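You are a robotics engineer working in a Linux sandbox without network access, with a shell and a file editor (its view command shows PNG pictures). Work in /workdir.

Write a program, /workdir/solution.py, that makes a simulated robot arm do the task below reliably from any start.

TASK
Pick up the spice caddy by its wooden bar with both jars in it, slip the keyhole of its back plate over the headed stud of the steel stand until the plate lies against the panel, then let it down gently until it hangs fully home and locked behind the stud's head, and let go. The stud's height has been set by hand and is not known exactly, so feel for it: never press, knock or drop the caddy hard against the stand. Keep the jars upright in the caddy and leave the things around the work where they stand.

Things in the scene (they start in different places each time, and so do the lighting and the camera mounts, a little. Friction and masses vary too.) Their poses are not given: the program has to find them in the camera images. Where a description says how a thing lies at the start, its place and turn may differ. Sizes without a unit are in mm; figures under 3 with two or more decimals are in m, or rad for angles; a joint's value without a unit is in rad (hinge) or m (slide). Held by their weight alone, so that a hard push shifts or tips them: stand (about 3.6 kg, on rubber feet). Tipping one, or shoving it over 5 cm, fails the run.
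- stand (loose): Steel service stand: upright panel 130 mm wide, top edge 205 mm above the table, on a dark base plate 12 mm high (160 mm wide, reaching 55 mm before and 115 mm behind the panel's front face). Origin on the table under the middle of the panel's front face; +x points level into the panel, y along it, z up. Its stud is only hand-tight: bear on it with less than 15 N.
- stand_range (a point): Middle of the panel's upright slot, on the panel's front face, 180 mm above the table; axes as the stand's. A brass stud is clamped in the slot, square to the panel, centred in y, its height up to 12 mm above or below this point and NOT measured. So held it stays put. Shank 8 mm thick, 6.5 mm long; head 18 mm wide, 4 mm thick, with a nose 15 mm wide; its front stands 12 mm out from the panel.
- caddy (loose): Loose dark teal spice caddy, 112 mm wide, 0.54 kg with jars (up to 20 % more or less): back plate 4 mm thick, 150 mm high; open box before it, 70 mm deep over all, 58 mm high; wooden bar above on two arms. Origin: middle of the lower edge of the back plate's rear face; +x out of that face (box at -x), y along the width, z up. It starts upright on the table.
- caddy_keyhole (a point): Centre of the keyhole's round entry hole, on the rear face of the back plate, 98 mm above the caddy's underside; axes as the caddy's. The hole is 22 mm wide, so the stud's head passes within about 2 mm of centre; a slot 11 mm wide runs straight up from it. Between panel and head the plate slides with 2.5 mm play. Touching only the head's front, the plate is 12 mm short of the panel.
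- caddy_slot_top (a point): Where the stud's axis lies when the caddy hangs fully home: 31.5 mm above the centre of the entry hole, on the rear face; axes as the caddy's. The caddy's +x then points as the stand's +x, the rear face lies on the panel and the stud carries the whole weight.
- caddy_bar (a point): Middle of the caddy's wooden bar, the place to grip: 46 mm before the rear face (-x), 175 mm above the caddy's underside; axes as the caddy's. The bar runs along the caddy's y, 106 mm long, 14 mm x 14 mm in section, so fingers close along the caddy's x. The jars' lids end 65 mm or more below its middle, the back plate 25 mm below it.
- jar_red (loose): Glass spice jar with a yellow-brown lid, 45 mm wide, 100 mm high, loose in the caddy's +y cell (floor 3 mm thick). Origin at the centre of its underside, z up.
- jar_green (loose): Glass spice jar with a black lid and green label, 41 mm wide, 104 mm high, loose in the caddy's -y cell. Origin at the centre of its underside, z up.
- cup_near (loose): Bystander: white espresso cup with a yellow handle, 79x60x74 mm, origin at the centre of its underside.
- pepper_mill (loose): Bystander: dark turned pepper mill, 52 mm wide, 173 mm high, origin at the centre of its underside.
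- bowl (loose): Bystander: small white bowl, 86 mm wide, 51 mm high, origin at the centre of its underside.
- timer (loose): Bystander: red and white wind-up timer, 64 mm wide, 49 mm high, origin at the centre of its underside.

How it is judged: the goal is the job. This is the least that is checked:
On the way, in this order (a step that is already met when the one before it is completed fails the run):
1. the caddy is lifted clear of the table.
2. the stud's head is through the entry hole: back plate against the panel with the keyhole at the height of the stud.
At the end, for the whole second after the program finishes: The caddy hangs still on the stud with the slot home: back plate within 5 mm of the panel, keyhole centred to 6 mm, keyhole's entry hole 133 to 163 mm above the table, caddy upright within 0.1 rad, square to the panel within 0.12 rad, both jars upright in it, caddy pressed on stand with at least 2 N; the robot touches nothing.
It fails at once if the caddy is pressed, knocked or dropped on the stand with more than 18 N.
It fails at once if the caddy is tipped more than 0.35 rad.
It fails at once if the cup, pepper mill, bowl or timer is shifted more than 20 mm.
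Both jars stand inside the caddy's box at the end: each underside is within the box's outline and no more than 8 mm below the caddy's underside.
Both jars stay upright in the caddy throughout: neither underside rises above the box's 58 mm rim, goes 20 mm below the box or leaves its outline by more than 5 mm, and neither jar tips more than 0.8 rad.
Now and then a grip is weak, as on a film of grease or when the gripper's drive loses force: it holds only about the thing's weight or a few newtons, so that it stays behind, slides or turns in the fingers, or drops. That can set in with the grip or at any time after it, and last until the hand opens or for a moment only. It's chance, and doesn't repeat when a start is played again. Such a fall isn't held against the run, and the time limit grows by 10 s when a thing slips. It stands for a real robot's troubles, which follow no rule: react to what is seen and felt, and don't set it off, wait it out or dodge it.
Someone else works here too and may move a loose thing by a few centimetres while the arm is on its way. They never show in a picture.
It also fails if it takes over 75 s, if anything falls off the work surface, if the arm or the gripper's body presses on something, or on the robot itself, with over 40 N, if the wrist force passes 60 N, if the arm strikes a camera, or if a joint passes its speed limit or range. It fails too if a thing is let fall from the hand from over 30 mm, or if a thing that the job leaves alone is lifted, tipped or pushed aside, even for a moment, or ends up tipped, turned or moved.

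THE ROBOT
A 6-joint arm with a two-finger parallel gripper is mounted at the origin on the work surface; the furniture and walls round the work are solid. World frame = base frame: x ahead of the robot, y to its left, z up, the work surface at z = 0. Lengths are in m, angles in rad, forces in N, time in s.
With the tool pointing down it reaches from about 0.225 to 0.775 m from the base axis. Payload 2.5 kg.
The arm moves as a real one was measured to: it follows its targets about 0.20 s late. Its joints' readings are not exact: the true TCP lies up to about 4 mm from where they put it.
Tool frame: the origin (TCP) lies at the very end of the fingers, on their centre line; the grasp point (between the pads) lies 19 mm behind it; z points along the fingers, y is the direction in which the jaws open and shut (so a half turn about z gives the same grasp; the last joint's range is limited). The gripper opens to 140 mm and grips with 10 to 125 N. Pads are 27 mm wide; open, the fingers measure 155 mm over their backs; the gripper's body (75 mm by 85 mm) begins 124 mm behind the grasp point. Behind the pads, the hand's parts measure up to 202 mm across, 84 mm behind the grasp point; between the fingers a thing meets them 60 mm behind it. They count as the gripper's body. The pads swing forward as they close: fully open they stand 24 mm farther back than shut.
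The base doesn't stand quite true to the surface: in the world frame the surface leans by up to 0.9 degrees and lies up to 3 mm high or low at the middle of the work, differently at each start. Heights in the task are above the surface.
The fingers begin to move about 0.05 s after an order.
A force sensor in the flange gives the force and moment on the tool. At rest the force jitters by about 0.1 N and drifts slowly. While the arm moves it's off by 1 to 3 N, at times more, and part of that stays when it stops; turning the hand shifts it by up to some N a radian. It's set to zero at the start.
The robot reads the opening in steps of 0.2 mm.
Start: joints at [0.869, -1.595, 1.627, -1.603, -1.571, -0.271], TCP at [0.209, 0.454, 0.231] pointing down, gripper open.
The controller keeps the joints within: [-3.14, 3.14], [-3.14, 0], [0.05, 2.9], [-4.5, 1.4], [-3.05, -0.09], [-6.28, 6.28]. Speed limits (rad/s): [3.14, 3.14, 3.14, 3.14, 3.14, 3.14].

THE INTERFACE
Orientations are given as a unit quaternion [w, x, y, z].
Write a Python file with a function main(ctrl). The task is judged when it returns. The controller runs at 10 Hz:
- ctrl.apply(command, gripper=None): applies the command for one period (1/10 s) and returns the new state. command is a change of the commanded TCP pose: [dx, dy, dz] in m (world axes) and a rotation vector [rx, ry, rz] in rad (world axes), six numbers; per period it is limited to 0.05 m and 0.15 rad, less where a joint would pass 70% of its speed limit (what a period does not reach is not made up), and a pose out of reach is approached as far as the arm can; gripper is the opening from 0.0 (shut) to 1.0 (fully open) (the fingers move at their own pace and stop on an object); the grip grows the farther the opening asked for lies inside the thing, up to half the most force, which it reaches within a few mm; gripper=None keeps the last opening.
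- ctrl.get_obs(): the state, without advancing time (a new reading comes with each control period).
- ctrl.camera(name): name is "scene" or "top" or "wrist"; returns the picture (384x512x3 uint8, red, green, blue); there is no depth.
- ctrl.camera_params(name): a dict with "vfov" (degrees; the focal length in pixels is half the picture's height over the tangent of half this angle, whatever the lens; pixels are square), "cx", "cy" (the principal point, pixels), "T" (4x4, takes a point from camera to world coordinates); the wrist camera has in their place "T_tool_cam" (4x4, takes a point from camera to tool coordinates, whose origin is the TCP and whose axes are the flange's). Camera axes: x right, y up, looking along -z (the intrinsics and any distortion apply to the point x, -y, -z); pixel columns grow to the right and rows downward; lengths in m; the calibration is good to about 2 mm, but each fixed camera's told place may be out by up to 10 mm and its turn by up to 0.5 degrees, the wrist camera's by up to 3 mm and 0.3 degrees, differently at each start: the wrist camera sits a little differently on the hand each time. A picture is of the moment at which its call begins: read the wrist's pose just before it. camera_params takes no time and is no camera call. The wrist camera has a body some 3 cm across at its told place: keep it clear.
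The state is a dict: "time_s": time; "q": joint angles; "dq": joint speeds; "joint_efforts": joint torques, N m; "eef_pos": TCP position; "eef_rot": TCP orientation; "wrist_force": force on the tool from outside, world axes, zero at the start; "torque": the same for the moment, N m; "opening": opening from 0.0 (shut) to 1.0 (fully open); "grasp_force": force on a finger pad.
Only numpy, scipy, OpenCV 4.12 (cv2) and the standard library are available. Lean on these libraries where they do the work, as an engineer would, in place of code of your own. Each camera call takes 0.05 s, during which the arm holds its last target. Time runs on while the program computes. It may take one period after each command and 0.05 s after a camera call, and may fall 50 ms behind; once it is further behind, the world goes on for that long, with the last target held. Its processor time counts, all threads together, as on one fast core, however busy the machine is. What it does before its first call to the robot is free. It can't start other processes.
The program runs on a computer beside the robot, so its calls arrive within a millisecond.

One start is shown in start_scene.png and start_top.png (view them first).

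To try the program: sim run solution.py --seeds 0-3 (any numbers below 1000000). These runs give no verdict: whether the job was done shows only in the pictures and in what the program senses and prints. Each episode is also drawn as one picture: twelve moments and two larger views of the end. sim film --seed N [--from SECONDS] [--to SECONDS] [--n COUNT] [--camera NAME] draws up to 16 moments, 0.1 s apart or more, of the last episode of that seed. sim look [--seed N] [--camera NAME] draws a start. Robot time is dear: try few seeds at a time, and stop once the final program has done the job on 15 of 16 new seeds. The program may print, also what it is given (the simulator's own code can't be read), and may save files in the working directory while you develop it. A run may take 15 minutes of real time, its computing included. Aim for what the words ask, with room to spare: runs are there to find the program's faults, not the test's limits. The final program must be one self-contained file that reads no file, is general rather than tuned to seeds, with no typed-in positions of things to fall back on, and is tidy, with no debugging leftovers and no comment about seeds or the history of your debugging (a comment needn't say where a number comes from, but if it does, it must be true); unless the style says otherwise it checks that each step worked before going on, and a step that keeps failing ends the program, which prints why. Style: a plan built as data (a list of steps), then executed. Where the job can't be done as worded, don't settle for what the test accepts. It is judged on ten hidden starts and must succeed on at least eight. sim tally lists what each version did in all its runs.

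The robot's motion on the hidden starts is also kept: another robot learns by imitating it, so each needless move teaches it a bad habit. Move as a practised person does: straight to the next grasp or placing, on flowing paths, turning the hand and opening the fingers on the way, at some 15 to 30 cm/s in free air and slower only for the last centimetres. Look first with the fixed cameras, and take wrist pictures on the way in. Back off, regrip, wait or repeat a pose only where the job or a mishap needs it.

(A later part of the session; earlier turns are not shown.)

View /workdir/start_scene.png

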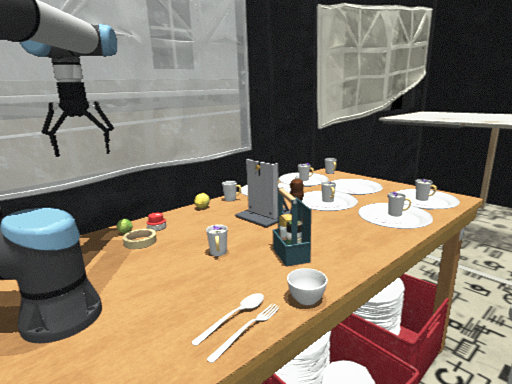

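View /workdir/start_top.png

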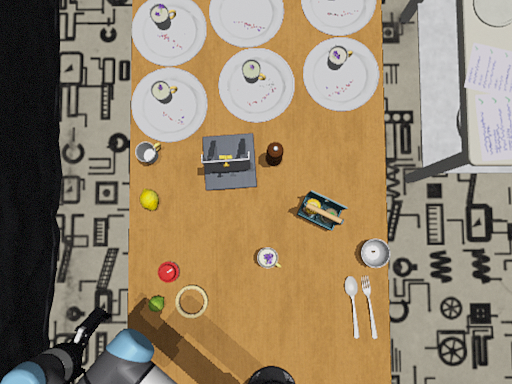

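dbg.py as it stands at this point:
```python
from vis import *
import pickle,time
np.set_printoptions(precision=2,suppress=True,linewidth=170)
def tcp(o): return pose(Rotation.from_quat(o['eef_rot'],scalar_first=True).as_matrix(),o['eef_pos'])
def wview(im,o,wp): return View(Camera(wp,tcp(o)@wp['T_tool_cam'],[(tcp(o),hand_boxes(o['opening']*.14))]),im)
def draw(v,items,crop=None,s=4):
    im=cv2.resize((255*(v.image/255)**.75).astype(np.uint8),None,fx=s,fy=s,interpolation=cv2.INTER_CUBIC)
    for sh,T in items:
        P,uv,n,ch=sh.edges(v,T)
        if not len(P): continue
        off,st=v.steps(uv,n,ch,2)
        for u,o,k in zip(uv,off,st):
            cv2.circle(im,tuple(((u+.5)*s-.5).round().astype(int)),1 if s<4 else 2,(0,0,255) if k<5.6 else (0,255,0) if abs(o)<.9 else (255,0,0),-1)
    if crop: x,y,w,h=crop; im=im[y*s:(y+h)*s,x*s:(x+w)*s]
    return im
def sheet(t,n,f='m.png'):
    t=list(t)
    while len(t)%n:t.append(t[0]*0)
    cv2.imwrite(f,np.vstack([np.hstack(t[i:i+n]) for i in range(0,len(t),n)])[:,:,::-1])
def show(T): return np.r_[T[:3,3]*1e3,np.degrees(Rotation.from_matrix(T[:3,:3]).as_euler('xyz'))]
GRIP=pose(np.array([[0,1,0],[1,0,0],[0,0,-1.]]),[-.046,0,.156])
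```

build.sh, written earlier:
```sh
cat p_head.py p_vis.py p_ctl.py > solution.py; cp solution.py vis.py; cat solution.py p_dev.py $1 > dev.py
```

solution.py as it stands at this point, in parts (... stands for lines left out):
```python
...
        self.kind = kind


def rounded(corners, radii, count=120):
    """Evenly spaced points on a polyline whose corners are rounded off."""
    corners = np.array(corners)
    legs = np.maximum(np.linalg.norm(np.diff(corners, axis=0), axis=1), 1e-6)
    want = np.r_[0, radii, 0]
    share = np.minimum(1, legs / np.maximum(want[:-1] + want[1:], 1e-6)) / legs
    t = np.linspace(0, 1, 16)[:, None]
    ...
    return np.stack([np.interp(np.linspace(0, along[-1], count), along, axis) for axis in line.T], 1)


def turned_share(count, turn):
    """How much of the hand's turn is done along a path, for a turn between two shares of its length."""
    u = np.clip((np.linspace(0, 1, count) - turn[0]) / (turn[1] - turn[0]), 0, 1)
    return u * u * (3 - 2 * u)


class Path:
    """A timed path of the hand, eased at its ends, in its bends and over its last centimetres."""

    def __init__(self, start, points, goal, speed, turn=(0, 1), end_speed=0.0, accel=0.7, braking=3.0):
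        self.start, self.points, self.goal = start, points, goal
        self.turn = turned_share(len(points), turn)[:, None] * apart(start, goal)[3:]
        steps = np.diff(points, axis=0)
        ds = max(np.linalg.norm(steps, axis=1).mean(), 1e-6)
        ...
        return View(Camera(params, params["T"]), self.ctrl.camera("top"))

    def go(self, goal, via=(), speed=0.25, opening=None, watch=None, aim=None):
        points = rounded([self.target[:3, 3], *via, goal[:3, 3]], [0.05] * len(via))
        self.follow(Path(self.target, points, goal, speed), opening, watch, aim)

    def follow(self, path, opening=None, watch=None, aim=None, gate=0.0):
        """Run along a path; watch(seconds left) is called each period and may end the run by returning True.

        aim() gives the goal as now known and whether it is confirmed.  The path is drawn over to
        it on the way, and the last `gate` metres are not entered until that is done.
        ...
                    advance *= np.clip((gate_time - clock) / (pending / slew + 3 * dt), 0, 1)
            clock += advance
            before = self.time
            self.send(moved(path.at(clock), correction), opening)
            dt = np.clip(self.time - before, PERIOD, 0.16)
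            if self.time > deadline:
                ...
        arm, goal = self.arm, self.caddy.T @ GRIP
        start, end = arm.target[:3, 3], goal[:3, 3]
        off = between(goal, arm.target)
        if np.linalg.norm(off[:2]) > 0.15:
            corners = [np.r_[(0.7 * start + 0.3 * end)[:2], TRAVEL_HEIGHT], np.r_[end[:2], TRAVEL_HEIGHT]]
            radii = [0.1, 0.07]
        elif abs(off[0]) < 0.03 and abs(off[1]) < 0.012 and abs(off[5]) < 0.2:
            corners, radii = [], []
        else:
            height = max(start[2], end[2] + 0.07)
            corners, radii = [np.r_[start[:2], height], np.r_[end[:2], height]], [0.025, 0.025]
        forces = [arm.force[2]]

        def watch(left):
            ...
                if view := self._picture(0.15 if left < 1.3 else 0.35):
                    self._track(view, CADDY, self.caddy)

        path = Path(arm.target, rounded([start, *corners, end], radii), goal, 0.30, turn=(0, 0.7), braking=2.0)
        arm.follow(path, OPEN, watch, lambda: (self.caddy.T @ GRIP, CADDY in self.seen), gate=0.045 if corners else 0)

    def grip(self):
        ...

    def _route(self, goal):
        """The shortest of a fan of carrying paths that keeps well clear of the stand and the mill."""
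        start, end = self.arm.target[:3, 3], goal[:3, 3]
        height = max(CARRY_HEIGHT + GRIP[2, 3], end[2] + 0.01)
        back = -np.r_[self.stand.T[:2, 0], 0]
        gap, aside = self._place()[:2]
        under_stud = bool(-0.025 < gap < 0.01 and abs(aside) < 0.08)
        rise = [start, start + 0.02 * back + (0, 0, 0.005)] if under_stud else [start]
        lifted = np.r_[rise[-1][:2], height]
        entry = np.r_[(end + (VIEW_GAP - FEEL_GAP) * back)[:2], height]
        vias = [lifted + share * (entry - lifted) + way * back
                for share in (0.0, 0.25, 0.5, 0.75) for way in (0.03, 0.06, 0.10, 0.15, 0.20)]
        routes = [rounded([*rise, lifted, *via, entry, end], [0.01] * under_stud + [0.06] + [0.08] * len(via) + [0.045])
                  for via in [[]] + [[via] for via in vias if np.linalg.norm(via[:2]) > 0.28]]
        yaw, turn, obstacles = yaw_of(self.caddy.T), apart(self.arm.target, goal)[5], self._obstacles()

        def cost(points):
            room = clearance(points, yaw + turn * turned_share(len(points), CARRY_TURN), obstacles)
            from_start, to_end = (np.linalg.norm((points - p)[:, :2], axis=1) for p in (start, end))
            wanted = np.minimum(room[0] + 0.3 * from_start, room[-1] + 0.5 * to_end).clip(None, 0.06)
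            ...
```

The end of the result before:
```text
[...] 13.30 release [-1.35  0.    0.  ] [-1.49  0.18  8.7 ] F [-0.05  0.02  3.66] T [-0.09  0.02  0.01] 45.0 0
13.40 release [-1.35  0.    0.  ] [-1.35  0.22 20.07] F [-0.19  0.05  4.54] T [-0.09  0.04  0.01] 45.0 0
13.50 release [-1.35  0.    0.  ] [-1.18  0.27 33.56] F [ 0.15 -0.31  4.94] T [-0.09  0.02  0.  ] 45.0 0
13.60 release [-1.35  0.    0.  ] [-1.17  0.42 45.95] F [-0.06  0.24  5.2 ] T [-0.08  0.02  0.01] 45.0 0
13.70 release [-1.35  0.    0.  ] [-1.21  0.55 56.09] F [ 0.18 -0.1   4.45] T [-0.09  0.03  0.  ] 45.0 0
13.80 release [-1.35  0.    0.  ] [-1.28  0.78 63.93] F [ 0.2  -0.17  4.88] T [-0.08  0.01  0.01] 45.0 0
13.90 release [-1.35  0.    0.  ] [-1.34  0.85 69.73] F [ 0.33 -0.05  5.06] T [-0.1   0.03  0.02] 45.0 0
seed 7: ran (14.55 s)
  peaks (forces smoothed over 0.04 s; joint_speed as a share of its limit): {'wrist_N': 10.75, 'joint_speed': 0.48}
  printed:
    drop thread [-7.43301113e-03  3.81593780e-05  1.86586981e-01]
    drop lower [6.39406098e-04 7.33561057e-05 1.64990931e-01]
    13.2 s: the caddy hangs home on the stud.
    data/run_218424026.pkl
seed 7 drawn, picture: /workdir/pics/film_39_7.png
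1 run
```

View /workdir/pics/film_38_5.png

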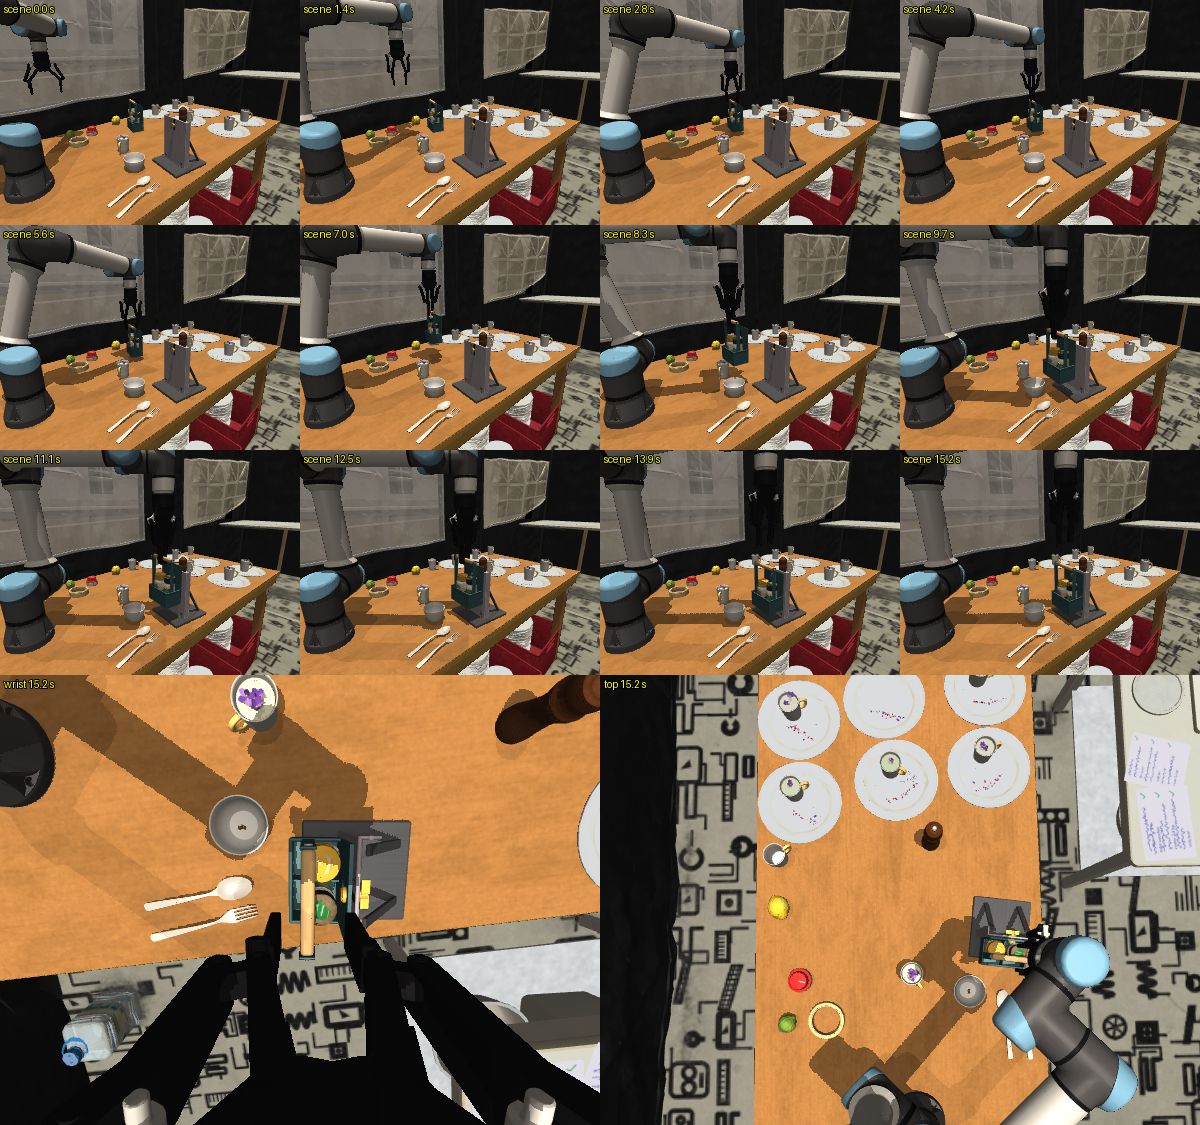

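```bash
cd /workdir; sh build.sh; cat > t8.py <<'E'
from dbg import *
import glob
t=[]
for f in sorted(glob.glob('data/cap*')):
    d=pickle.load(open(f,'rb'))
    class C:
        def get_obs(s):return d['obs']
        def camera_params(s,n):return d[n+'_p']
        def camera(s,n):return d[n]
    J=Job(C());J.survey();J.arm.target=J.arm.tcp=J.caddy.T@GRIP;J.held=Track(np.linalg.inv(GRIP),LOOSE)
    g=J._hand_for(np.array([-FEEL_GAP,0,.18]));t0=time.time();P=J._route(g);dt=time.time()-t0
    yaw=yaw_of(J.caddy.T)+apart(J.arm.target,g)[5]*turned_share(len(P),CARRY_TURN);room=clearance(P,yaw,J._obstacles())
    v=J.overhead.view;im=cv2.resize(d['top'],None,fx=2,fy=2)
    r,gg,b=cv2.split(cv2.GaussianBlur(v.image,(0,0),1.5));cup=v.on_plane(cv2.minMaxLoc((b-gg)*J.overhead.workspace)[3],.07)
    for p,y in list(zip(P,yaw))[::8]:
        Q=transform(level(p[0],p[1],y),np.array([[-24,-56,0],[46,-56,0],[46,56,0],[-24,56,0]])*MM);cv2.polylines(im,[(v.project(Q)*2).astype(np.int32)],True,(0,0,255))
    for p in J._obstacles(): cv2.circle(im,tuple((v.project(np.r_[p,0])*2).astype(int)),2,(255,0,0),-1)
    print('room start %.0f min %.0f'%(room[0]*1e3,room[:-30].min()*1e3),'cup in stand frame',transform(np.linalg.inv(J.stand.T),cup)*1e3,'%.3f'%dt,'T %.1f'%Path(J.arm.target,P,g,.25,CARRY_TURN,.01,.5,1.4).times[-1])
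    t.append(im[200:620,240:780])
sheet(t,4)
E
python3 t8.py
```

View /workdir/m.png

```text
room start 119 min 61 cup in stand frame [-189.1   210.02   70.  ] 0.031 T 4.0
room start 143 min 69 cup in stand frame [ -44.15 -211.13   70.  ] 0.024 T 3.8
room start 200 min 72 cup in stand frame [-156.01  185.55   70.  ] 0.031 T 3.7
room start 53 min 53 cup in stand frame [ -84.38 -288.41   70.  ] 0.024 T 4.1
room start 196 min 63 cup in stand frame [-113.13  226.05   70.  ] 0.024 T 4.0
room start 136 min 64 cup in stand frame [ -56.84 -190.56   70.  ] 0.018 T 3.4
room start 60 min 60 cup in stand frame [ -40.28 -163.33   70.  ] 0.017 T 3.7
room start 285 min 108 cup in stand frame [-275.1   112.04   70.  ] 0.025 T 3.5
room start 20 min 20 cup in stand frame [-181.02 -215.18   70.  ] 0.024 T 3.4
room start 97 min 70 cup in stand frame [-114.35   64.83   70.  ] 0.023 T 3.6
room start 103 min 77 cup in stand frame [-215.4   -45.83   70.  ] 0.026 T 3.2
room start 140 min 87 cup in stand frame [-191.2  -194.92   70.  ] 0.024 T 3.1
```

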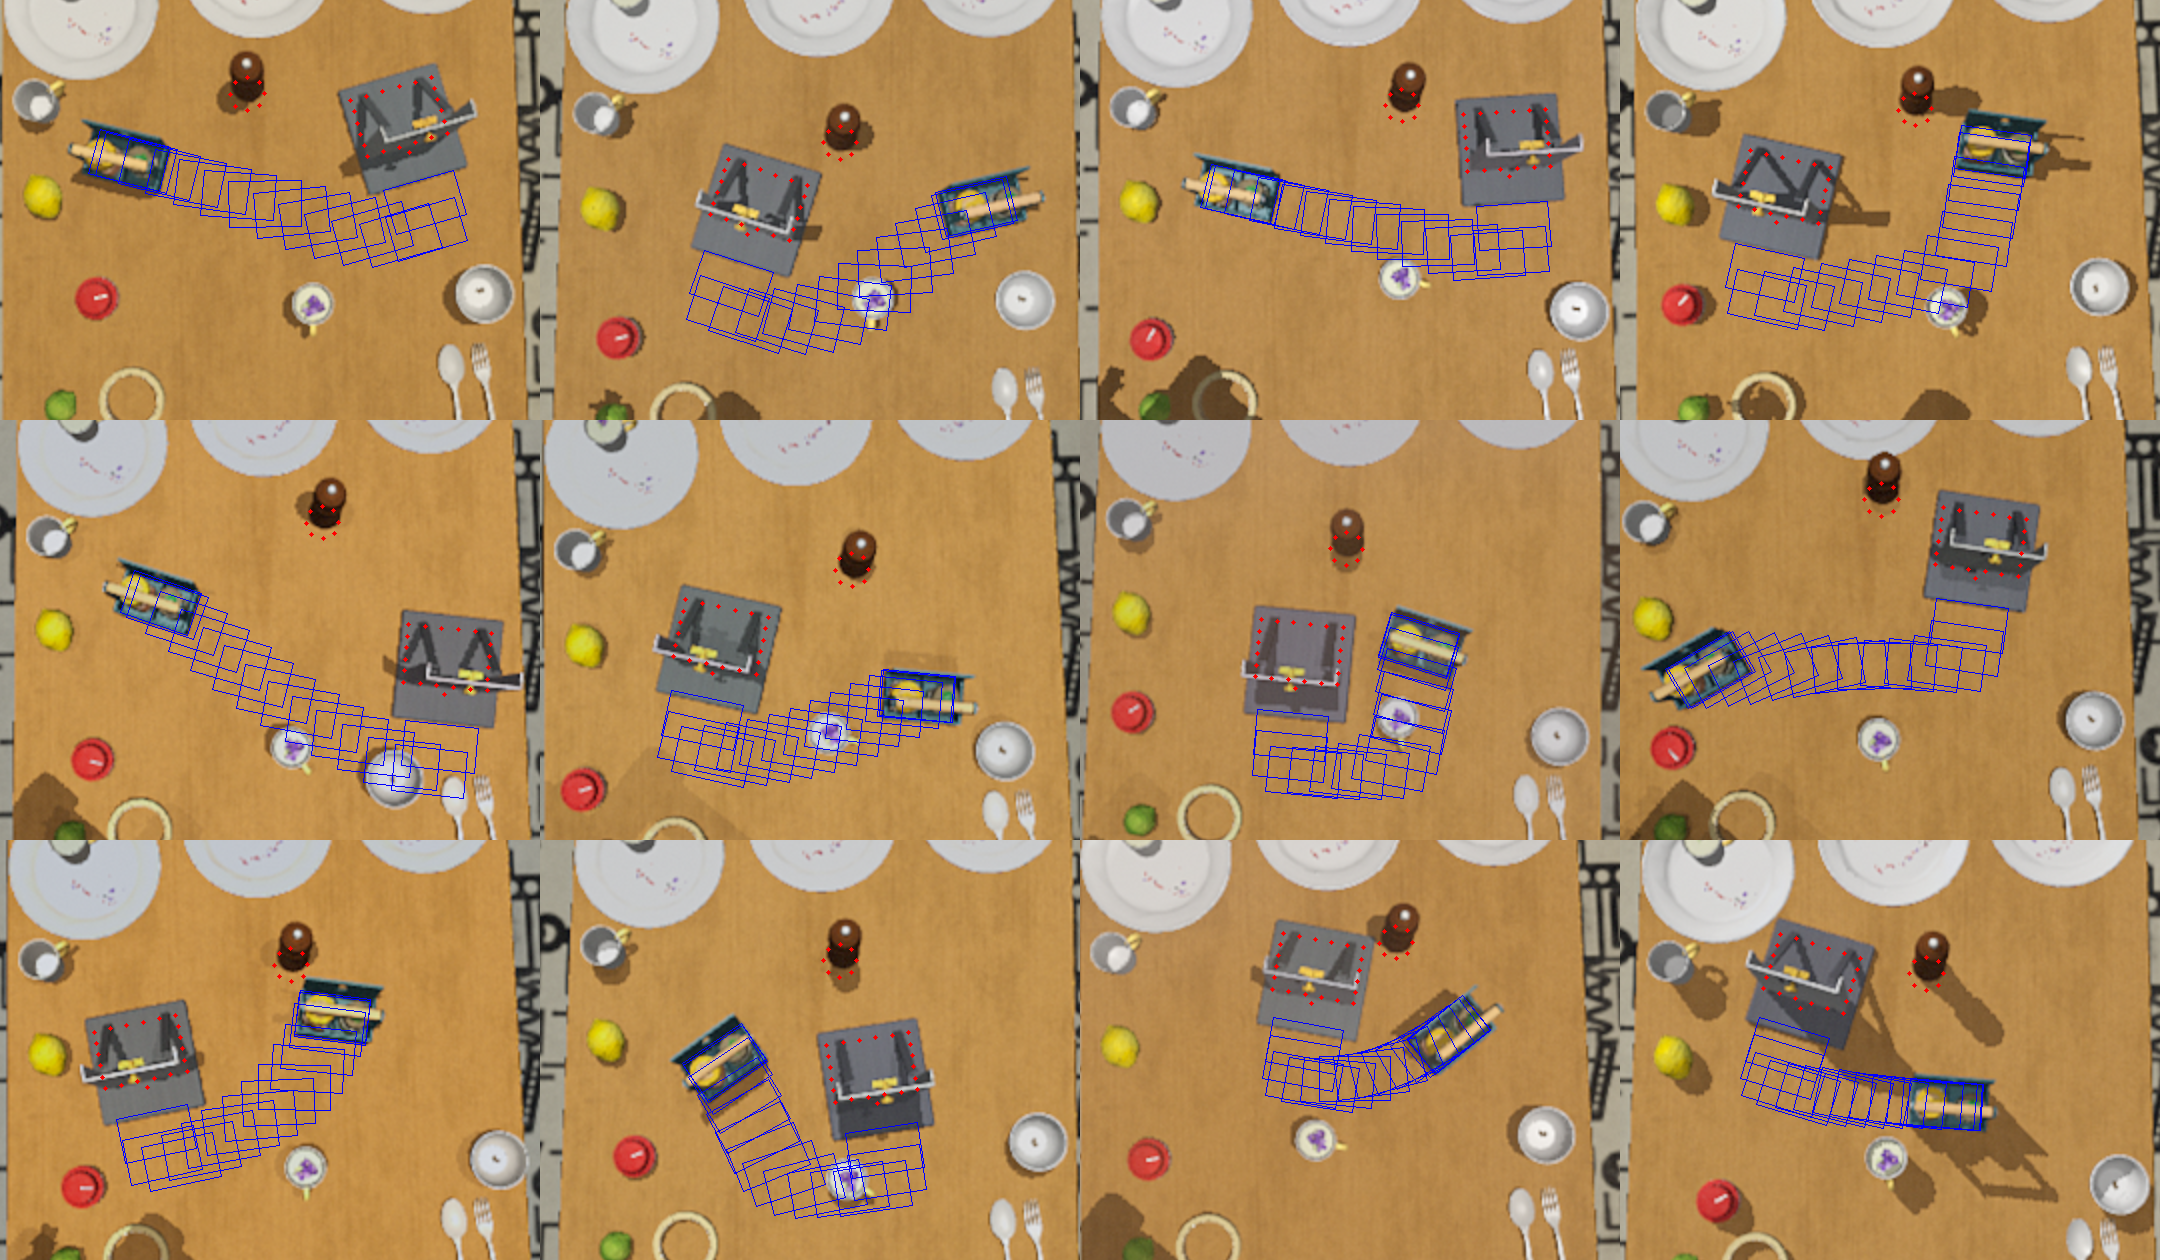

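```bash
cd /workdir; python3 - <<'E'
def sub(s,a,b):
    assert s.count(a)>=1,a
    return s.replace(a,b)
m=open('p_mot.py').read()
a=m.index("def turned_share");b=m.index("class Path")
m=m[:a]+'''def ease(value, low, high):
    """Rises smoothly from 0 to 1 as the value goes from low to high."""
    u = np.clip((value - low) / (high - low + 1e-9), 0, 1)
    return u * u * (3 - 2 * u)


'''+m[b:]
m=sub(m,"turned_share(len(points), turn)[:, None]","ease(np.linspace(0, 1, len(points)), *turn)[:, None]")
m=sub(m,"self.send(moved(path.at(clock), correction), opening)","self.send(moved(path.at(clock), correction * ease(clock, 0.15 * gate_time, 0.7 * gate_time)), opening)")
m=sub(m,'''"""A timed path of the hand, eased at its ends, in its bends and over its last centimetres."""''','''"""A timed path of the hand, eased at its ends, in its bends and over its last centimetres.

    The hand turns from the start's orientation to the goal's between the two shares of the length in `turn`.
    """''')
m=sub(m,'''        """Run along a path; watch(seconds left) is called each period and may end the run by returning True.
''','''        """Run along a path; watch(seconds left) is called each period and may end the run by returning True.
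''')
open('p_mot.py','w').write(m)
s=open('p_job.py').read()
s=sub(s,"turned_share(len(points), CARRY_TURN)","ease(np.linspace(0, 1, len(points)), *CARRY_TURN)")
a=s.index("        start, end = self.arm.target[:3, 3], goal[:3, 3]\n        height");b=s.index("        yaw, turn, obstacles =")
s=s[:a]+'''        start, end = self.arm.target[:3, 3], goal[:3, 3]
        height = max(CARRY_HEIGHT + GRIP[2, 3], end[2] + 0.02)
        back = -np.r_[self.stand.T[:2, 0], 0]
        depth, aside = self._place()[:2]
        under_stud = -0.016 < depth < 0.01 and abs(aside) < 0.08
        leave = [(start + 0.02 * back + (0, 0, 0.005), 0.01)] if under_stud else []
        lifted = np.r_[(start + 0.02 * back * under_stud)[:2], height]
        entry = np.r_[(end + (VIEW_GAP - FEEL_GAP) * back)[:2], height]
        arrive = [(entry, 0.045), (end + 0.022 * back + (0, 0, 0.013), 0.015)]    # stays high: the cup may be below
        vias = [lifted + share * (entry - lifted) + way * back
                for share in (0.0, 0.25, 0.5, 0.75) for way in (0.03, 0.06, 0.10, 0.15, 0.20)]
        detours = [[]] + [[(via, 0.08)] for via in vias if np.linalg.norm(via[:2]) > 0.28]
        routes = [rounded(start, [*leave, (lifted, 0.06), *detour, *arrive], end) for detour in detours]
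'''+s[b:]
a=s.index("        if np.linalg.norm(off[:2]) > 0.15:");b=s.index("        forces = [arm.force[2]]")
s=s[:a]+'''        if np.linalg.norm(off[:2]) > 0.15:
            bends = [(np.r_[(0.7 * start + 0.3 * end)[:2], TRAVEL_HEIGHT], 0.1), (np.r_[end[:2], TRAVEL_HEIGHT], 0.07)]
        elif abs(off[0]) < 0.03 and abs(off[1]) < 0.012 and abs(off[5]) < 0.2:    # already astride the bar
            bends = []
        else:
            bends = [(np.r_[point[:2], max(start[2], end[2] + 0.07)], 0.025) for point in (start, end)]
'''+s[b:]
s=sub(s,"rounded([start, *corners, end], radii)","rounded(start, bends, end)")
s=sub(s,"gate=0.045 if corners else 0","gate=0.045 if bends else 0")
open('p_job.py','w').write(s)
m=open('p_mot.py').read()
m=sub(m,'''def rounded(corners, radii, count=120):
    """Evenly spaced points on a polyline whose corners are rounded off."""
    corners = np.array(corners)
''','''def rounded(start, bends, end, count=120):
    """Evenly spaced points on a line by way of bends, each a corner and the length over which it is rounded off."""
    corners = np.array([start, *(corner for corner, _ in bends), end])
''')
m=sub(m,"want = np.r_[0, radii, 0]","want = np.array([0, *(length for _, length in bends), 0])")
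m=sub(m,"rounded([self.target[:3, 3], *via, goal[:3, 3]], [0.05] * len(via))","rounded(self.target[:3, 3], [(corner, 0.05) for corner in via], goal[:3, 3])")
open('p_mot.py','w').write(m)
E
sh build.sh; sed -i 's/turned_share(len(P),CARRY_TURN)/ease(np.linspace(0,1,len(P)),*CARRY_TURN)/' t8.py; python3 t8.py | cut -c1-24,60-; awk 'length>120' solution.py; sed -n '/^# -* motion/,$p' solution.py
```

```text
room start 119 min 61 cu 70.  ] 0.034 T 4.0
room start 143 min 69 cu 70.  ] 0.031 T 3.8
room start 200 min 72 cu 70.  ] 0.032 T 3.8
room start 53 min 53 cup70.  ] 0.030 T 4.1
room start 196 min 63 cu 70.  ] 0.028 T 4.0
room start 136 min 64 cu 70.  ] 0.023 T 3.4
room start 60 min 60 cup70.  ] 0.021 T 3.7
room start 285 min 108 c  70.  ] 0.025 T 3.5
room start 20 min 20 cup70.  ] 0.024 T 3.5
room start 97 min 70 cup70.  ] 0.024 T 3.6
room start 103 min 77 cu 70.  ] 0.030 T 3.2
room start 140 min 87 cu 70.  ] 0.026 T 3.1
                         brown=np.clip((0.7 - brightness) / 0.2, 0, 1) * np.clip((r / (g + 1e-6) - tr / tg) / 0.4, 0, 1))
# ------------------------------------------------------------------ motion

class Mishap(Exception):
    """A step did not work; `kind` selects where the plan resumes."""

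    def __init__(self, kind, why):
        super().__init__(why)
        self.kind = kind


def rounded(start, bends, end, count=120):
    """Evenly spaced points on a line by way of bends, each a corner and the length over which it is rounded off."""
    corners = np.array([start, *(corner for corner, _ in bends), end])
    legs = np.maximum(np.linalg.norm(np.diff(corners, axis=0), axis=1), 1e-6)
    want = np.array([0, *(length for _, length in bends), 0])
    share = np.minimum(1, legs / np.maximum(want[:-1] + want[1:], 1e-6)) / legs
    t = np.linspace(0, 1, 16)[:, None]
    line = [corners[:1]]
    for k, corner in enumerate(corners[1:-1], 1):
        before = (corners[k - 1] - corner) * want[k] * share[k - 1]
        after = (corners[k + 1] - corner) * want[k] * share[k]
        line.append(corner + before * (1 - t) ** 2 + after * t ** 2)
    line = np.vstack(line + [corners[-1:]])
    along = np.r_[0, np.cumsum(np.linalg.norm(np.diff(line, axis=0), axis=1))]
    return np.stack([np.interp(np.linspace(0, along[-1], count), along, axis) for axis in line.T], 1)


def ease(value, low, high):
    """Rises smoothly from 0 to 1 as the value goes from low to high."""
    u = np.clip((value - low) / (high - low + 1e-9), 0, 1)
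    return u * u * (3 - 2 * u)


class Path:
    """A timed path of the hand, eased at its ends, in its bends and over its last centimetres.

    The hand turns from the start's orientation to the goal's between the two shares of the length in `turn`.
    """

    def __init__(self, start, points, goal, speed, turn=(0, 1), end_speed=0.0, accel=0.7, braking=3.0):
        self.start, self.points, self.goal = start, points, goal
        self.turn = ease(np.linspace(0, 1, len(points)), *turn)[:, None] * apart(start, goal)[3:]
        steps = np.diff(points, axis=0)
        ds = max(np.linalg.norm(steps, axis=1).mean(), 1e-6)
        self.left = ds * np.arange(len(points))[::-1]
        bend = np.r_[0, np.linalg.norm(np.diff(steps, axis=0), axis=1) / ds ** 2, 0]
        spin = np.linalg.norm(np.gradient(self.turn, axis=0), axis=1) / ds
        limits = [np.sqrt(accel / (bend + 1e-6)), 0.9 / (spin + 1e-6), 0.035 + braking * self.left]
        v = np.min(limits, axis=0).clip(0, speed)
        v[0], v[-1] = 0, end_speed
        gaps = np.abs(self.left[:, None] - self.left)
        v = np.sqrt((v ** 2 + 2 * accel * gaps).min(1))
        self.times = np.r_[0, np.cumsum(2 * ds / (v[1:] + v[:-1]))]

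    def at(self, time):
        change = np.c_[self.points - self.points[0], self.turn]
        return moved(self.start, np.array([np.interp(time, self.times, column) for column in change.T]))

    def time_with(self, left):
        """The time at which this much of the path is left."""
        return np.interp(left, self.left[::-1], self.times[::-1])


class Arm:
    def __init__(self, ctrl):
        self.ctrl = ctrl
        self._read(ctrl.get_obs())
        self.target = self.tcp

    def _read(self, state):
        self.tcp = pose(Rotation.from_quat(state["eef_rot"], scalar_first=True).as_matrix(), state["eef_pos"])
        self.time, self.force, self.torque = state["time_s"], np.array(state["wrist_force"]), np.array(state["torque"])
        self.opening, self.squeeze = state["opening"] * FULL_OPENING, state["grasp_force"]

    def send(self, target=None, opening=None):
        """Head for a pose for one period."""
        change = np.zeros(6) if target is None else apart(self.target, target)
        change /= max(1, np.linalg.norm(change[:3]) / 0.048, np.linalg.norm(change[3:]) / 0.14)
        self.target = moved(self.target, change)
        self._read(self.ctrl.apply(change, None if opening is None else opening / FULL_OPENING))

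    def wrist_camera(self):
        params = self.ctrl.camera_params("wrist")
        return Camera(params, self.tcp @ params["T_tool_cam"], [(self.tcp, hand_boxes(self.opening))])

    def wrist_view(self):
        return View(self.wrist_camera(), self.ctrl.camera("wrist"))

    def top_view(self):
        params = self.ctrl.camera_params("top")
        return View(Camera(params, params["T"]), self.ctrl.camera("top"))

    def go(self, goal, via=(), speed=0.25, opening=None, watch=None, aim=None):
        points = rounded(self.target[:3, 3], [(corner, 0.05) for corner in via], goal[:3, 3])
        self.follow(Path(self.target, points, goal, speed), opening, watch, aim)

    def follow(self, path, opening=None, watch=None, aim=None, gate=0.0):
        """Run along a path; watch(seconds left) is called each period and may end the run by returning True.

        aim() gives the goal as now known and whether it is confirmed.  The path is drawn over to
        it on the way, and the last `gate` metres are not entered until that is done.
        """
        clock, correction, slew = 0.0, np.zeros(6), 0.15
        gate_time, deadline = path.time_with(gate), self.time + path.times[-1] + 2.5
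        dt, pending = PERIOD, 0.0
        while clock < path.times[-1] or pending > 0.5 * MM:
            advance = dt
            if aim:
                goal, confirmed = aim()
                error = apart(moved(path.goal, correction), goal)
                part = min(0.6 if clock < path.times[-1] - 2 * dt else 1, slew * dt / (extent(error) + 1e-9))
                correction = apart(path.goal, moved(moved(path.goal, correction), part * error))
                pending = extent(error) * (1 - part)
                if not confirmed or pending > 4 * MM:
                    advance *= np.clip((gate_time - clock) / (pending / slew + 3 * dt), 0, 1)
            clock += advance
            before = self.time
            self.send(moved(path.at(clock), correction * ease(clock, 0.15 * gate_time, 0.7 * gate_time)), opening)
            dt = np.clip(self.time - before, PERIOD, 0.16)
            if self.time > deadline:
                raise Mishap("unseen", "the wrist camera could not confirm the goal")
            if watch and watch(path.times[-1] - clock):
                return


# ----------------------------------------------------------------- the job

GRIP = pose([[0, 1, 0], [1, 0, 0], [0, 0, -1]], (-0.046, 0, 0.175 - 0.019))    # the TCP in the caddy's frame
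KEYHOLE = np.array([0, 0, 0.098])
FELT_KEYHOLE = KEYHOLE + (1.7 * MM, 0, -1.8 * MM)    # with the edge fits' offset, as measured by touch
SLOT_LENGTH = 0.0315
OPEN = 0.060                # clears the bar, and keeps the fingers off the back plate
TRAVEL_HEIGHT = 0.285       # of the empty fingers' tips: well above the stand
CARRY_HEIGHT = 0.105        # of the caddy's underside: above cup, bowl and timer
CARRY_TURN = (0.15, 0.8)    # the part of the carrying path over which the hand turns
VIEW_GAP = 0.110            # plate to panel, where the caddy swings in line with the stud
FEEL_GAP = 0.019            # plate to panel, where the arm starts to feel its way
SAG = 0.5 * MM              # of the arm under the caddy's weight
STIFFNESS = 5 / MM          # of arm and grip against a push on the back plate, N/m
LEVER = 0.37                # from the force sensor down to the keyhole
PRESS = 2.5                 # N, with which the plate feels for the stud and the panel
# Where the keyhole is slid (y, z in mm from where the stud was seen) while the plate rests on the stud's head.
SEARCH = [(0, 5), (0, -5), (4, -5), (4, 5), (-4, 5), (-4, -5), (0, -8), (0, -14), (0, 14)]
CADDY_HULL = np.vstack([frame(-76, 6, 62, [0, 58]), frame(-60, 6, 62, [185])])
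FOOTPRINT = grid(np.linspace(-95, 25, 13), np.linspace(-80, 80, 17), [0])
STAND_UPRIGHTS = np.vstack([grid([-12], [0], [0]), frame(0, 90, 65, [0])])
STAND_BASE = frame(-55, 115, 80, [0])


def clearance(places, yaws, obstacles):
    """Level distance from the caddy, for each place of its bar and its turn, to the nearest obstacle point."""
    dx, dy = (obstacles[:, :2] - places[:, None, :2]).transpose(2, 0, 1)
    cos, sin = np.cos(yaws)[..., None], np.sin(yaws)[..., None]
    ahead = np.abs(cos * dx + sin * dy - 0.011) - 0.035
    aside = np.abs(cos * dy - sin * dx) - 0.056
    return (np.hypot(ahead.clip(0), aside.clip(0)) + np.maximum(ahead, aside).clip(None, 0)).min(1)


def give(force):
    """A small step that yields to a sideways force."""
    return np.clip((force - np.clip(force, -0.8, 0.8)) * 0.12 * MM, -0.5 * MM, 0.5 * MM)


class Job:
    """What is known about the work, and the steps that do it."""

    def __init__(self, ctrl):
        self.arm = Arm(ctrl)
        self.home = self.arm.tcp
        self.overhead = self.mill = None
        self.caddy = self.stand = None      # Tracks in the world
        self.held = None                    # Track of the caddy in the tool frame
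        self.table = None                   # a pose on the table top: the caddy's when first gripped
        self.stud = STUD_RANGE.mean()       # height on the panel
        self.sightings = []                 # of that height, each with its variance
        self.sliding = False                # whether the caddy had shifted in the last picture
        self.seen = {}                      # shape -> the TCP's pose at its last wrist fix
        self.last_picture = -np.inf
        self.last_opening = 0.0             # at the last picture; a slide in the fingers changes it a little
        self.empty_force = None             # upward wrist force just before the fingers closed
        self.free_load = None               # force and moment with the caddy hanging free before the stud
        self.keyhole = None                 # where the keyhole is sent, in the stand's frame

    # ---- seeing

    def _picture(self, interval=0.0):
        """A wrist view, unless the last one is more recent than the interval."""
        if self.arm.time - self.last_picture < interval - 0.01:
            return None
        self.last_picture, self.last_opening = self.arm.time, self.arm.opening
        return self.arm.wrist_view()

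    def _held_picture(self, interval):
        """As _picture, but at once if there is a sign of slipping."""
        suspect = self.sliding or abs(self.arm.opening - self.last_opening) > 0.15 * MM
        return self._picture(0.0 if suspect else interval)

    def _track(self, view, shape, track, span=0.06, turn=0.35):
        """Refine a standing thing's pose, searching round its place if it is not there."""
        if not shape.in_sight(view, track.T):
            return False
        fix = fit(view, shape, track.T, track.T, LOOSE) if shape in self.seen else None
        if fix is None or fix.match < 0.65 or track.disagrees(fix):
            upright = level(*track.T[:2, 3], yaw_of(track.T), track.T[2, 3])
            T = sweep(view, shape, upright, span, turn)
            found = fit(view, shape, T, T, ON_TABLE)
            if found.match < 0.8:
                found = fit(view, shape, found.T, found.T, LOOSE, (7, 4, 3, 2))
            fix = found if fix is None or found.match > fix.match else fix
            if fix.match < 0.65:
                if fix.match < 0.4:
                    self.seen.pop(shape, None)
                return False
        if shape in self.seen:
            track.loosen(spread(*[0.0002 + 0.01 * extent(apart(self.seen[shape], self.arm.tcp))] * 6))
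        if shape not in self.seen or track.disagrees(fix):
            track.T, track.cov = fix.T, fix.cov
        else:
            track.fuse(fix)
        self.seen[shape] = self.arm.tcp
        return True

    def _track_stud(self, view):
        if sighting := sight_stud(view, self.stand.T):
            self.sightings.append(sighting)
            heights, variances = np.transpose(self.sightings)
            self.stud = np.percentile(heights, 50, weights=1 / variances, method="inverted_cdf")

    def _track_held(self, view, refine=True):
        """Bring the caddy's pose in the hand up to date; returns whether it has shifted there."""
        T = self.arm.tcp @ self.held.T
        fix = fit(view, CADDY, T, T, LOOSE, (4, 2))
        if fix.match < 0.55:
            bar = pose(pos=(0, 0, 0.175))
            slips = [(0, 0, -0.012, 0, 0, 0), (0, 0, 0, 0.12, 0, 0), (0, 0, 0, -0.12, 0, 0)]
            starts = [T @ bar @ twist(slip) @ np.linalg.inv(bar) for slip in slips]
            fix = max([fix] + [fit(view, CADDY, S, S, LOOSE, (8, 4, 2)) for S in starts], key=lambda f: f.match)
        view.blockers.append((fix.T, CADDY.boxes))
        if refine and fix.match < 0.3:
            raise Mishap("slip", "the caddy is not where the fingers took it")
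        fix = fix._replace(T=np.linalg.solve(self.arm.tcp, fix.T))
        self.held.loosen(spread(*[0.0002] * 3, *[0.0007] * 3))
        move = np.linalg.norm(transform(fix.T, KEYHOLE) - transform(self.held.T, KEYHOLE))
        doubt = np.sqrt(np.trace((self.held.cov + fix.cov)[:3, :3]))
        if fix.match > 0.5 and move > 1.2 * MM + 1.5 * doubt:
            self.held = Track(fix.T, fix.cov)
            return True
        if refine and fix.match > 0.75:
            self.held.fuse(fix)
        return False

    def _watch_hold(self, view, refine=True):
        """A single small slip is allowed for; one that goes on, or leaves a poor hold, calls for a new grip."""
        before, self.sliding = self.sliding, self._track_held(view, refine)
        off = between(GRIP, np.linalg.inv(self.held.T))
        if self.sliding and (before or abs(off[2]) > 10 * MM or np.abs(off[3:]).max() > 0.1):
            raise Mishap("slip", "the caddy is slipping in the fingers")

    def _obstacles(self):
        """Points on the outlines of the things that reach up to the carried caddy."""
        points = transform(self.stand.T, STAND_UPRIGHTS)[:, :2]
        if self.mill is None:
            return points
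        angles = np.linspace(0, 2 * np.pi, 8, endpoint=False)
        return np.vstack([points, self.mill + 0.026 * np.c_[np.cos(angles), np.sin(angles)]])

    # ---- feeling

    def _check_grip(self, firm=True):
        self.caddy = Track(self.arm.tcp @ self.held.T, LOOSE)
        if self.arm.opening < 5 * MM:
            raise Mishap("lost", "the bar left the fingers")
        if firm and self.arm.squeeze < 25:
            raise Mishap("slip", "the grip lost its force")

    def _hand_for(self, keyhole):
        """The target that puts the keyhole at a point of the stand's frame, with the plate parallel to the panel."""
< truncated lines 291-310 >
..."""
        self.overhead = Overhead(self.arm.top_view())
        caddy, stand = self.overhead.find(CADDY_LOOKS), self.overhead.find(STAND_LOOKS)
        if caddy is None or stand is None:
            raise Mishap("unseen", f"the {'caddy' if caddy is None else 'stand'} is not upright in the top picture")
        self.caddy, self.stand = Track(caddy, ON_TABLE), Track(stand, ON_TABLE)
        self.mill = self.overhead.find_mill()
        self.overhead.mark_bare(transform(caddy, CADDY_HULL))
        self.seen.clear()

    def reach(self):
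        """Swing over the bar and down round it, guided by the wrist camera."""
        arm, goal = self.arm, self.caddy.T @ GRIP
        start, end = arm.target[:3, 3], goal[:3, 3]
        off = between(goal, arm.target)
        if np.linalg.norm(off[:2]) > 0.15:
            bends = [(np.r_[(0.7 * start + 0.3 * end)[:2], TRAVEL_HEIGHT], 0.1), (np.r_[end[:2], TRAVEL_HEIGHT], 0.07)]
        elif abs(off[0]) < 0.03 and abs(off[1]) < 0.012 and abs(off[5]) < 0.2:    # already astride the bar
            bends = []
        else:
            bends = [(np.r_[point[:2], max(start[2], end[2] + 0.07)], 0.025) for point in (start, end)]
        forces = [arm.force[2]]

        def watch(left):
            forces.append(arm.force[2])
            if forces[-1] - min(forces[-4:]) > 10:
                raise Mishap("lost", "the fingers met something on the way down")
            if 0.2 < left < 2 and CADDY.in_sight(arm.wrist_camera(), self.caddy.T):
                if view := self._picture(0.15 if left < 1.3 else 0.35):
                    self._track(view, CADDY, self.caddy)

        path = Path(arm.target, rounded(start, bends, end), goal, 0.30, turn=(0, 0.7), braking=2.0)
        arm.follow(path, OPEN, watch, lambda: (self.caddy.T @ GRIP, CADDY in self.seen), gate=0.045 if bends else 0)

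    def grip(self):
        """Close on the bar."""
        arm = self.arm
        for _ in range(5):
            if extent(apart(arm.tcp, arm.target)) < 6 * MM:
                break
            arm.send()
        self.empty_force = arm.force[2]
        for _ in range(6):
            arm.send(opening=0.0)
            if arm.squeeze > 40:
                break
        if not 8 * MM < arm.opening < 18 * MM or arm.squeeze < 25:
            raise Mishap("lost", "the fingers did not close firmly on the bar")
        self.held = Track(np.linalg.solve(arm.tcp, self.caddy.T), self.caddy.cov)
        self.held.loosen(spread(0.005, 0.002, 0.001, 0.01, 0.02, 0.04))
        self.sliding = False
        if self.table is None:
            self.table = self.caddy.T

    def _route(self, goal):
        """The shortest of a fan of carrying paths that keeps well clear of the stand and the mill."""
        start, end = self.arm.target[:3, 3], goal[:3, 3]
        height = max(CARRY_HEIGHT + GRIP[2, 3], end[2] + 0.02)
        back = -np.r_[self.stand.T[:2, 0], 0]
        depth, aside = self._place()[:2]
        under_stud = -0.016 < depth < 0.01 and abs(aside) < 0.08
        leave = [(start + 0.02 * back + (0, 0, 0.005), 0.01)] if under_stud else []
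        lifted = np.r_[(start + 0.02 * back * under_stud)[:2], height]
        entry = np.r_[(end + (VIEW_GAP - FEEL_GAP) * back)[:2], height]
        arrive = [(entry, 0.045), (end + 0.022 * back + (0, 0, 0.013), 0.015)]    # stays high: the cup may be below
        vias = [lifted + share * (entry - lifted) + way * back
                for share in (0.0, 0.25, 0.5, 0.75) for way in (0.03, 0.06, 0.10, 0.15, 0.20)]
        detours = [[]] + [[(via, 0.08)] for via in vias if np.linalg.norm(via[:2]) > 0.28]
        routes = [rounded(start, [*leave, (lifted, 0.06), *detour, *arrive], end) for detour in detours]
        yaw, turn, obstacles = yaw_of(self.caddy.T), apart(self.arm.target, goal)[5], self._obstacles()

        def cost(points):
            room = clearance(points, yaw + turn * ease(np.linspace(0, 1, len(points)), *CARRY_TURN), obstacles)
            from_start, to_end = (np.linalg.norm((points - p)[:, :2], axis=1) for p in (start, end))
            wanted = np.minimum(room[0] + 0.3 * from_start, room[-1] + 0.5 * to_end).clip(None, 0.06)
            return np.linalg.norm(np.diff(points, axis=0), axis=1).sum() + 8 * (wanted - room).max()

        return min(routes, key=cost)

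    def carry(self):
        """Lift the caddy and bring its keyhole before the stud."""
        arm, self.keyhole = self.arm, self._place()
        depth, aside, height = self.keyhole
        if self.free_load is not None and depth > -13 * MM and abs(aside) < 0.01 and height > self.stud - 0.04:
            raise Mishap("hooked", "the caddy is still on the stud")
        self.seen.pop(STAND, None)

        def aim():
            return self._hand_for(np.array([-FEEL_GAP, 0, self.stud])), STAND in self.seen

        def watch(left):
            self._check_grip()
            if left > 0 and (view := self._held_picture(0.15 if left < 1.7 else 0.45)):
                self._watch_hold(view)
                if self._track(view, STAND, self.stand):
                    self._track_stud(view)

        goal = aim()[0]
        path = Path(arm.target, self._route(goal), goal, 0.25, CARRY_TURN, end_speed=0.01, accel=0.5, braking=1.4)
        arm.follow(path, None, watch, aim, gate=0.04)

    def thread(self):
        """Feel forward until the plate lies on the panel, sliding over the stud's head if that is in the way."""
        self.keyhole = np.array([-FEEL_GAP, 0, self.stud])
        self.free_load = np.array([self.arm.force, self.arm.torque])
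        for _ in range(4):
            self._feel(np.array([1.0 * MM, 0, 0]))
            self.free_load = (self.free_load + [self.arm.force, self.arm.torque]) / 2
        search = [self.keyhole[1:] + np.array(spot) * MM for spot in SEARCH]
        force, on_head, pressed = np.zeros(3), None, 0
        for _ in range(220):
            if view := self._held_picture(1.0):
                self._watch_hold(view, refine=False)
            press, depth = -force[0], self._place()[0]
            pressed = pressed + 1 if press > 0.4 * PRESS else 0
            if pressed and depth > -2.5 * MM:
                self.keyhole[0] = depth - press / STIFFNESS + 0.4 * MM
                return
            if np.linalg.norm(force) > 10 or depth > 6 * MM or (on_head is None and pressed > 25):
                break
            if on_head is not None and depth > on_head + 1.0 * MM:
                on_head, pressed = None, 0
            elif on_head is None and pressed >= 3 and depth < -8.5 * MM:
                on_head = depth
            lead = 2.5 * MM if press < 0.5 else 0.5 * MM + (PRESS - press) / STIFFNESS
            step = np.r_[min(0.8 * MM, depth + lead - self.keyhole[0]), give(force[1:])]
            if on_head is not None:
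                if not search:
                    break
                way = search[0] - self.keyhole[1:]
                if np.linalg.norm(way) < 0.8 * MM or -force[1:] @ way > 3 * np.linalg.norm(way):
                    search.pop(0)
                else:
                    step[1:] = 0.8 * MM * way / np.linalg.norm(way)
            force = self._feel(step)
        raise Mishap("missed", "the stud's head did not pass through the keyhole")

    def lower(self):
        """Let the caddy down along the panel until the stud takes its weight."""
        home, step = self.stud - SLOT_LENGTH, np.array([0, 0, -1.0 * MM])
        for tick in range(70):
            force = self._feel(step, firm=False)
            stopped_short = force[2] > 3 and self._place()[2] > home + 4 * MM
            if view := self._held_picture(0.0 if stopped_short else np.inf):
                before = self._place()
                self.sliding = self._track_held(view, refine=False)
                self.keyhole = self.keyhole + self._place() - before
            if force[2] > 3:
                if self._place()[2] > home + 4 * MM:
                    raise Mishap("jammed", f"the caddy stopped {(self._place()[2] - home) / MM:.0f} mm short of home")
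                return
            left = self.keyhole[2] - home
            if left < -8 * MM:
                raise Mishap("missed", "the stud never took the caddy's weight")
            speed = np.interp(left / MM, [3, 9, 21, 24], [0.7, 3, 3, 1.2]) * MM
            step = np.r_[give(force[:2]) * (tick > 1), -speed * min(1, 0.3 * (4.5 - force[2]))]
        raise Mishap("jammed", "the caddy did not slide down the slot")

    def release(self):
        """Let go, rise clear, and see that the caddy hangs home."""
        self.arm.send(self.arm.tcp, opening=0.045)
        self.arm.send()
        self.arm.go(shifted(self.arm.target, z=0.075))
        hung = self.stand.T @ pose(pos=(0, 0, self.stud - SLOT_LENGTH) - FELT_KEYHOLE)
        fix = fit(self._picture(), CADDY, hung, hung, LOOSE)
        off = between(hung, fix.T)
        if fix.match < 0.45 or np.abs(off[:3]).max() > 6 * MM or np.abs(off[3:]).max() > 0.08:
            raise Mishap("lost", "the caddy is not seen hanging home")

    # ---- the steps that follow a mishap

    def unhook(self):
        """Raise the keyhole to the stud again."""
        for _ in range(40):
            rise = self.stud - self.keyhole[2]
            if rise <= 0:
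                return
            if self._feel(np.array([0, 0, min(rise, 1.2 * MM)]), firm=False)[2] < -4:
                return

    def draw_back(self):
        """Draw the plate straight back off the stud."""
        while self.keyhole[0] > -FEEL_GAP:
            speed = 1.0 if self.keyhole[0] > -8 * MM else 2.5
            if self._feel(np.array([-speed * MM, 0, 0]), firm=False)[0] > 3:
                raise Mishap("hooked", "the plate is behind the stud's head")

    def _resting_place(self):
        """The nearest pose on bare table that the caddy can be carried straight to."""
        here = np.linalg.solve(self.table, self.caddy.T)
        below = self.table @ level(*here[:2, 3], yaw_of(here))
        if here[2, 3] < 0.05 and np.linalg.norm(here[:2, 3]) < 0.015:
            return below
        yaw, start, obstacles = yaw_of(below), self.arm.target[:3, 3], self._obstacles()
        low = np.vstack([obstacles, transform(self.stand.T, STAND_BASE)[:, :2]])
        for shift in sorted(grid(np.arange(-200, 201, 20), np.arange(-200, 201, 20), [0]), key=np.linalg.norm):
            spot = below @ pose(pos=shift)
            end = (spot @ GRIP)[:3, 3]
            if (0.3 < np.linalg.norm(end[:2]) < 0.72 and clearance(end[None], yaw, low)[0] > 0.03
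                    and self.overhead.is_bare(transform(spot, FOOTPRINT))):
                room = clearance(np.linspace(start, end, 12), yaw, obstacles)
                if room.min() > min(room[0] - MM, 0.025):
                    return spot
        raise Mishap("crowded", "there is no bare place to set the caddy down")

    def set_down(self):
        """Stand the caddy on the table, to grip it afresh."""
        arm, spot = self.arm, self._resting_place()

        def aim():
            return shifted(spot @ np.linalg.inv(self.held.T), z=0.01), True

        def landed(_=None):
            if view := self._held_picture(0.5):
                self.sliding = self._track_held(view, refine=False)
            self._check_grip(firm=False)
            return arm.force[2] > self.empty_force - 1.5 and self.caddy.T[2, 3] - spot[2, 3] < 0.02

        goal = aim()[0]
        if arm.target[2, 3] > goal[2, 3] and not landed():
            far = np.linalg.norm(apart(arm.target, goal)[:2]) > 0.02
            above = np.r_[goal[:2, 3], max(arm.target[2, 3], goal[2, 3] + CARRY_HEIGHT - 0.02)]
            arm.go(goal, [above] if far else [], 0.2, watch=landed, aim=aim)
        while not landed() and self.caddy.T[2, 3] > spot[2, 3] - 5 * MM:
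            arm.send(shifted(arm.target, z=-1.5 * MM))

    def find_again(self):
        """Open the hand and find the caddy: where it was let go, or on the table below."""
        self.arm.send(self.arm.tcp, OPEN)
        for _ in range(3):
            self.arm.send()
        view, last = self._picture(), self.caddy.T
        fix = fit(view, CADDY, last, last, LOOSE, (7, 4, 3, 2))
        if fix.match > 0.75:
            self.caddy, self.seen[CADDY] = Track(fix.T, fix.cov), self.arm.tcp
            return
        self.seen.pop(CADDY, None)
        height = 0.0 if self.table is None else self.table[2, 3]
        self.caddy = Track(level(*last[:2, 3], yaw_of(last), height), ON_TABLE)
        if not self._track(view, CADDY, self.caddy, span=0.09, turn=0.6):
            raise Mishap("unseen", "the caddy is not upright below the hand")

    def step_aside(self):
        """Take the arm out of the top camera's way."""
        start, end = self.arm.target[:3, 3], self.home[:3, 3]
        if np.linalg.norm(end - start) < 0.1:
            self.arm.send()
        else:
            self.arm.go(shifted(self.home, z=TRAVEL_HEIGHT - end[2]), [np.r_[start[:2], TRAVEL_HEIGHT]], 0.3, OPEN)


# ---------------------------------------------------------------- the plan

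Step = namedtuple("Step", "name action then mishaps")

PLAN = [
    Step("survey", Job.survey, "reach", {"unseen": "step aside"}),
    Step("reach", Job.reach, "grip", {"unseen": "step aside", "lost": "find again"}),
    Step("grip", Job.grip, "carry", {"lost": "find again"}),
    Step("carry", Job.carry, "thread", {"slip": "set down", "lost": "find again", "unseen": "carry",
                                        "hooked": "unhook"}),
    Step("thread", Job.thread, "lower", {"slip": "back off to regrip", "lost": "release", "missed": "back off"}),
    Step("lower", Job.lower, "release", {"lost": "release", "jammed": "unhook", "missed": "unhook"}),
    Step("release", Job.release, None, {"lost": "find again"}),

    Step("unhook", Job.unhook, "back off", {"lost": "release"}),
    Step("back off", Job.draw_back, "carry", {"hooked": "lower", "lost": "release"}),
    Step("back off to regrip", Job.draw_back, "set down", {"hooked": "lower", "lost": "release"}),
    Step("set down", Job.set_down, "find again", {"lost": "find again", "crowded": "carry", "unseen": "set down"}),
    Step("find again", Job.find_again, "reach", {"unseen": "step aside"}),
    Step("step aside", Job.step_aside, "survey", {}),
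]
TRIES = 4


def main(ctrl):
    job, steps, failures = Job(ctrl), {step.name: step for step in PLAN}, Counter()
    step = PLAN[0]
    while step:
        try:
            step.action(job)
            step = steps.get(step.then)
        except Mishap as mishap:
            print(f"{job.arm.time:.1f} s, {step.name}: {mishap}")
            failures[step.name] += 1
            if failures[step.name] >= TRIES or mishap.kind not in step.mishaps:
                print(f"Giving up: '{step.name}' keeps failing.")
                return
            step = steps[step.mishaps[mishap.kind]]
    print(f"{job.arm.time:.1f} s: the caddy hangs home on the stud.")
```

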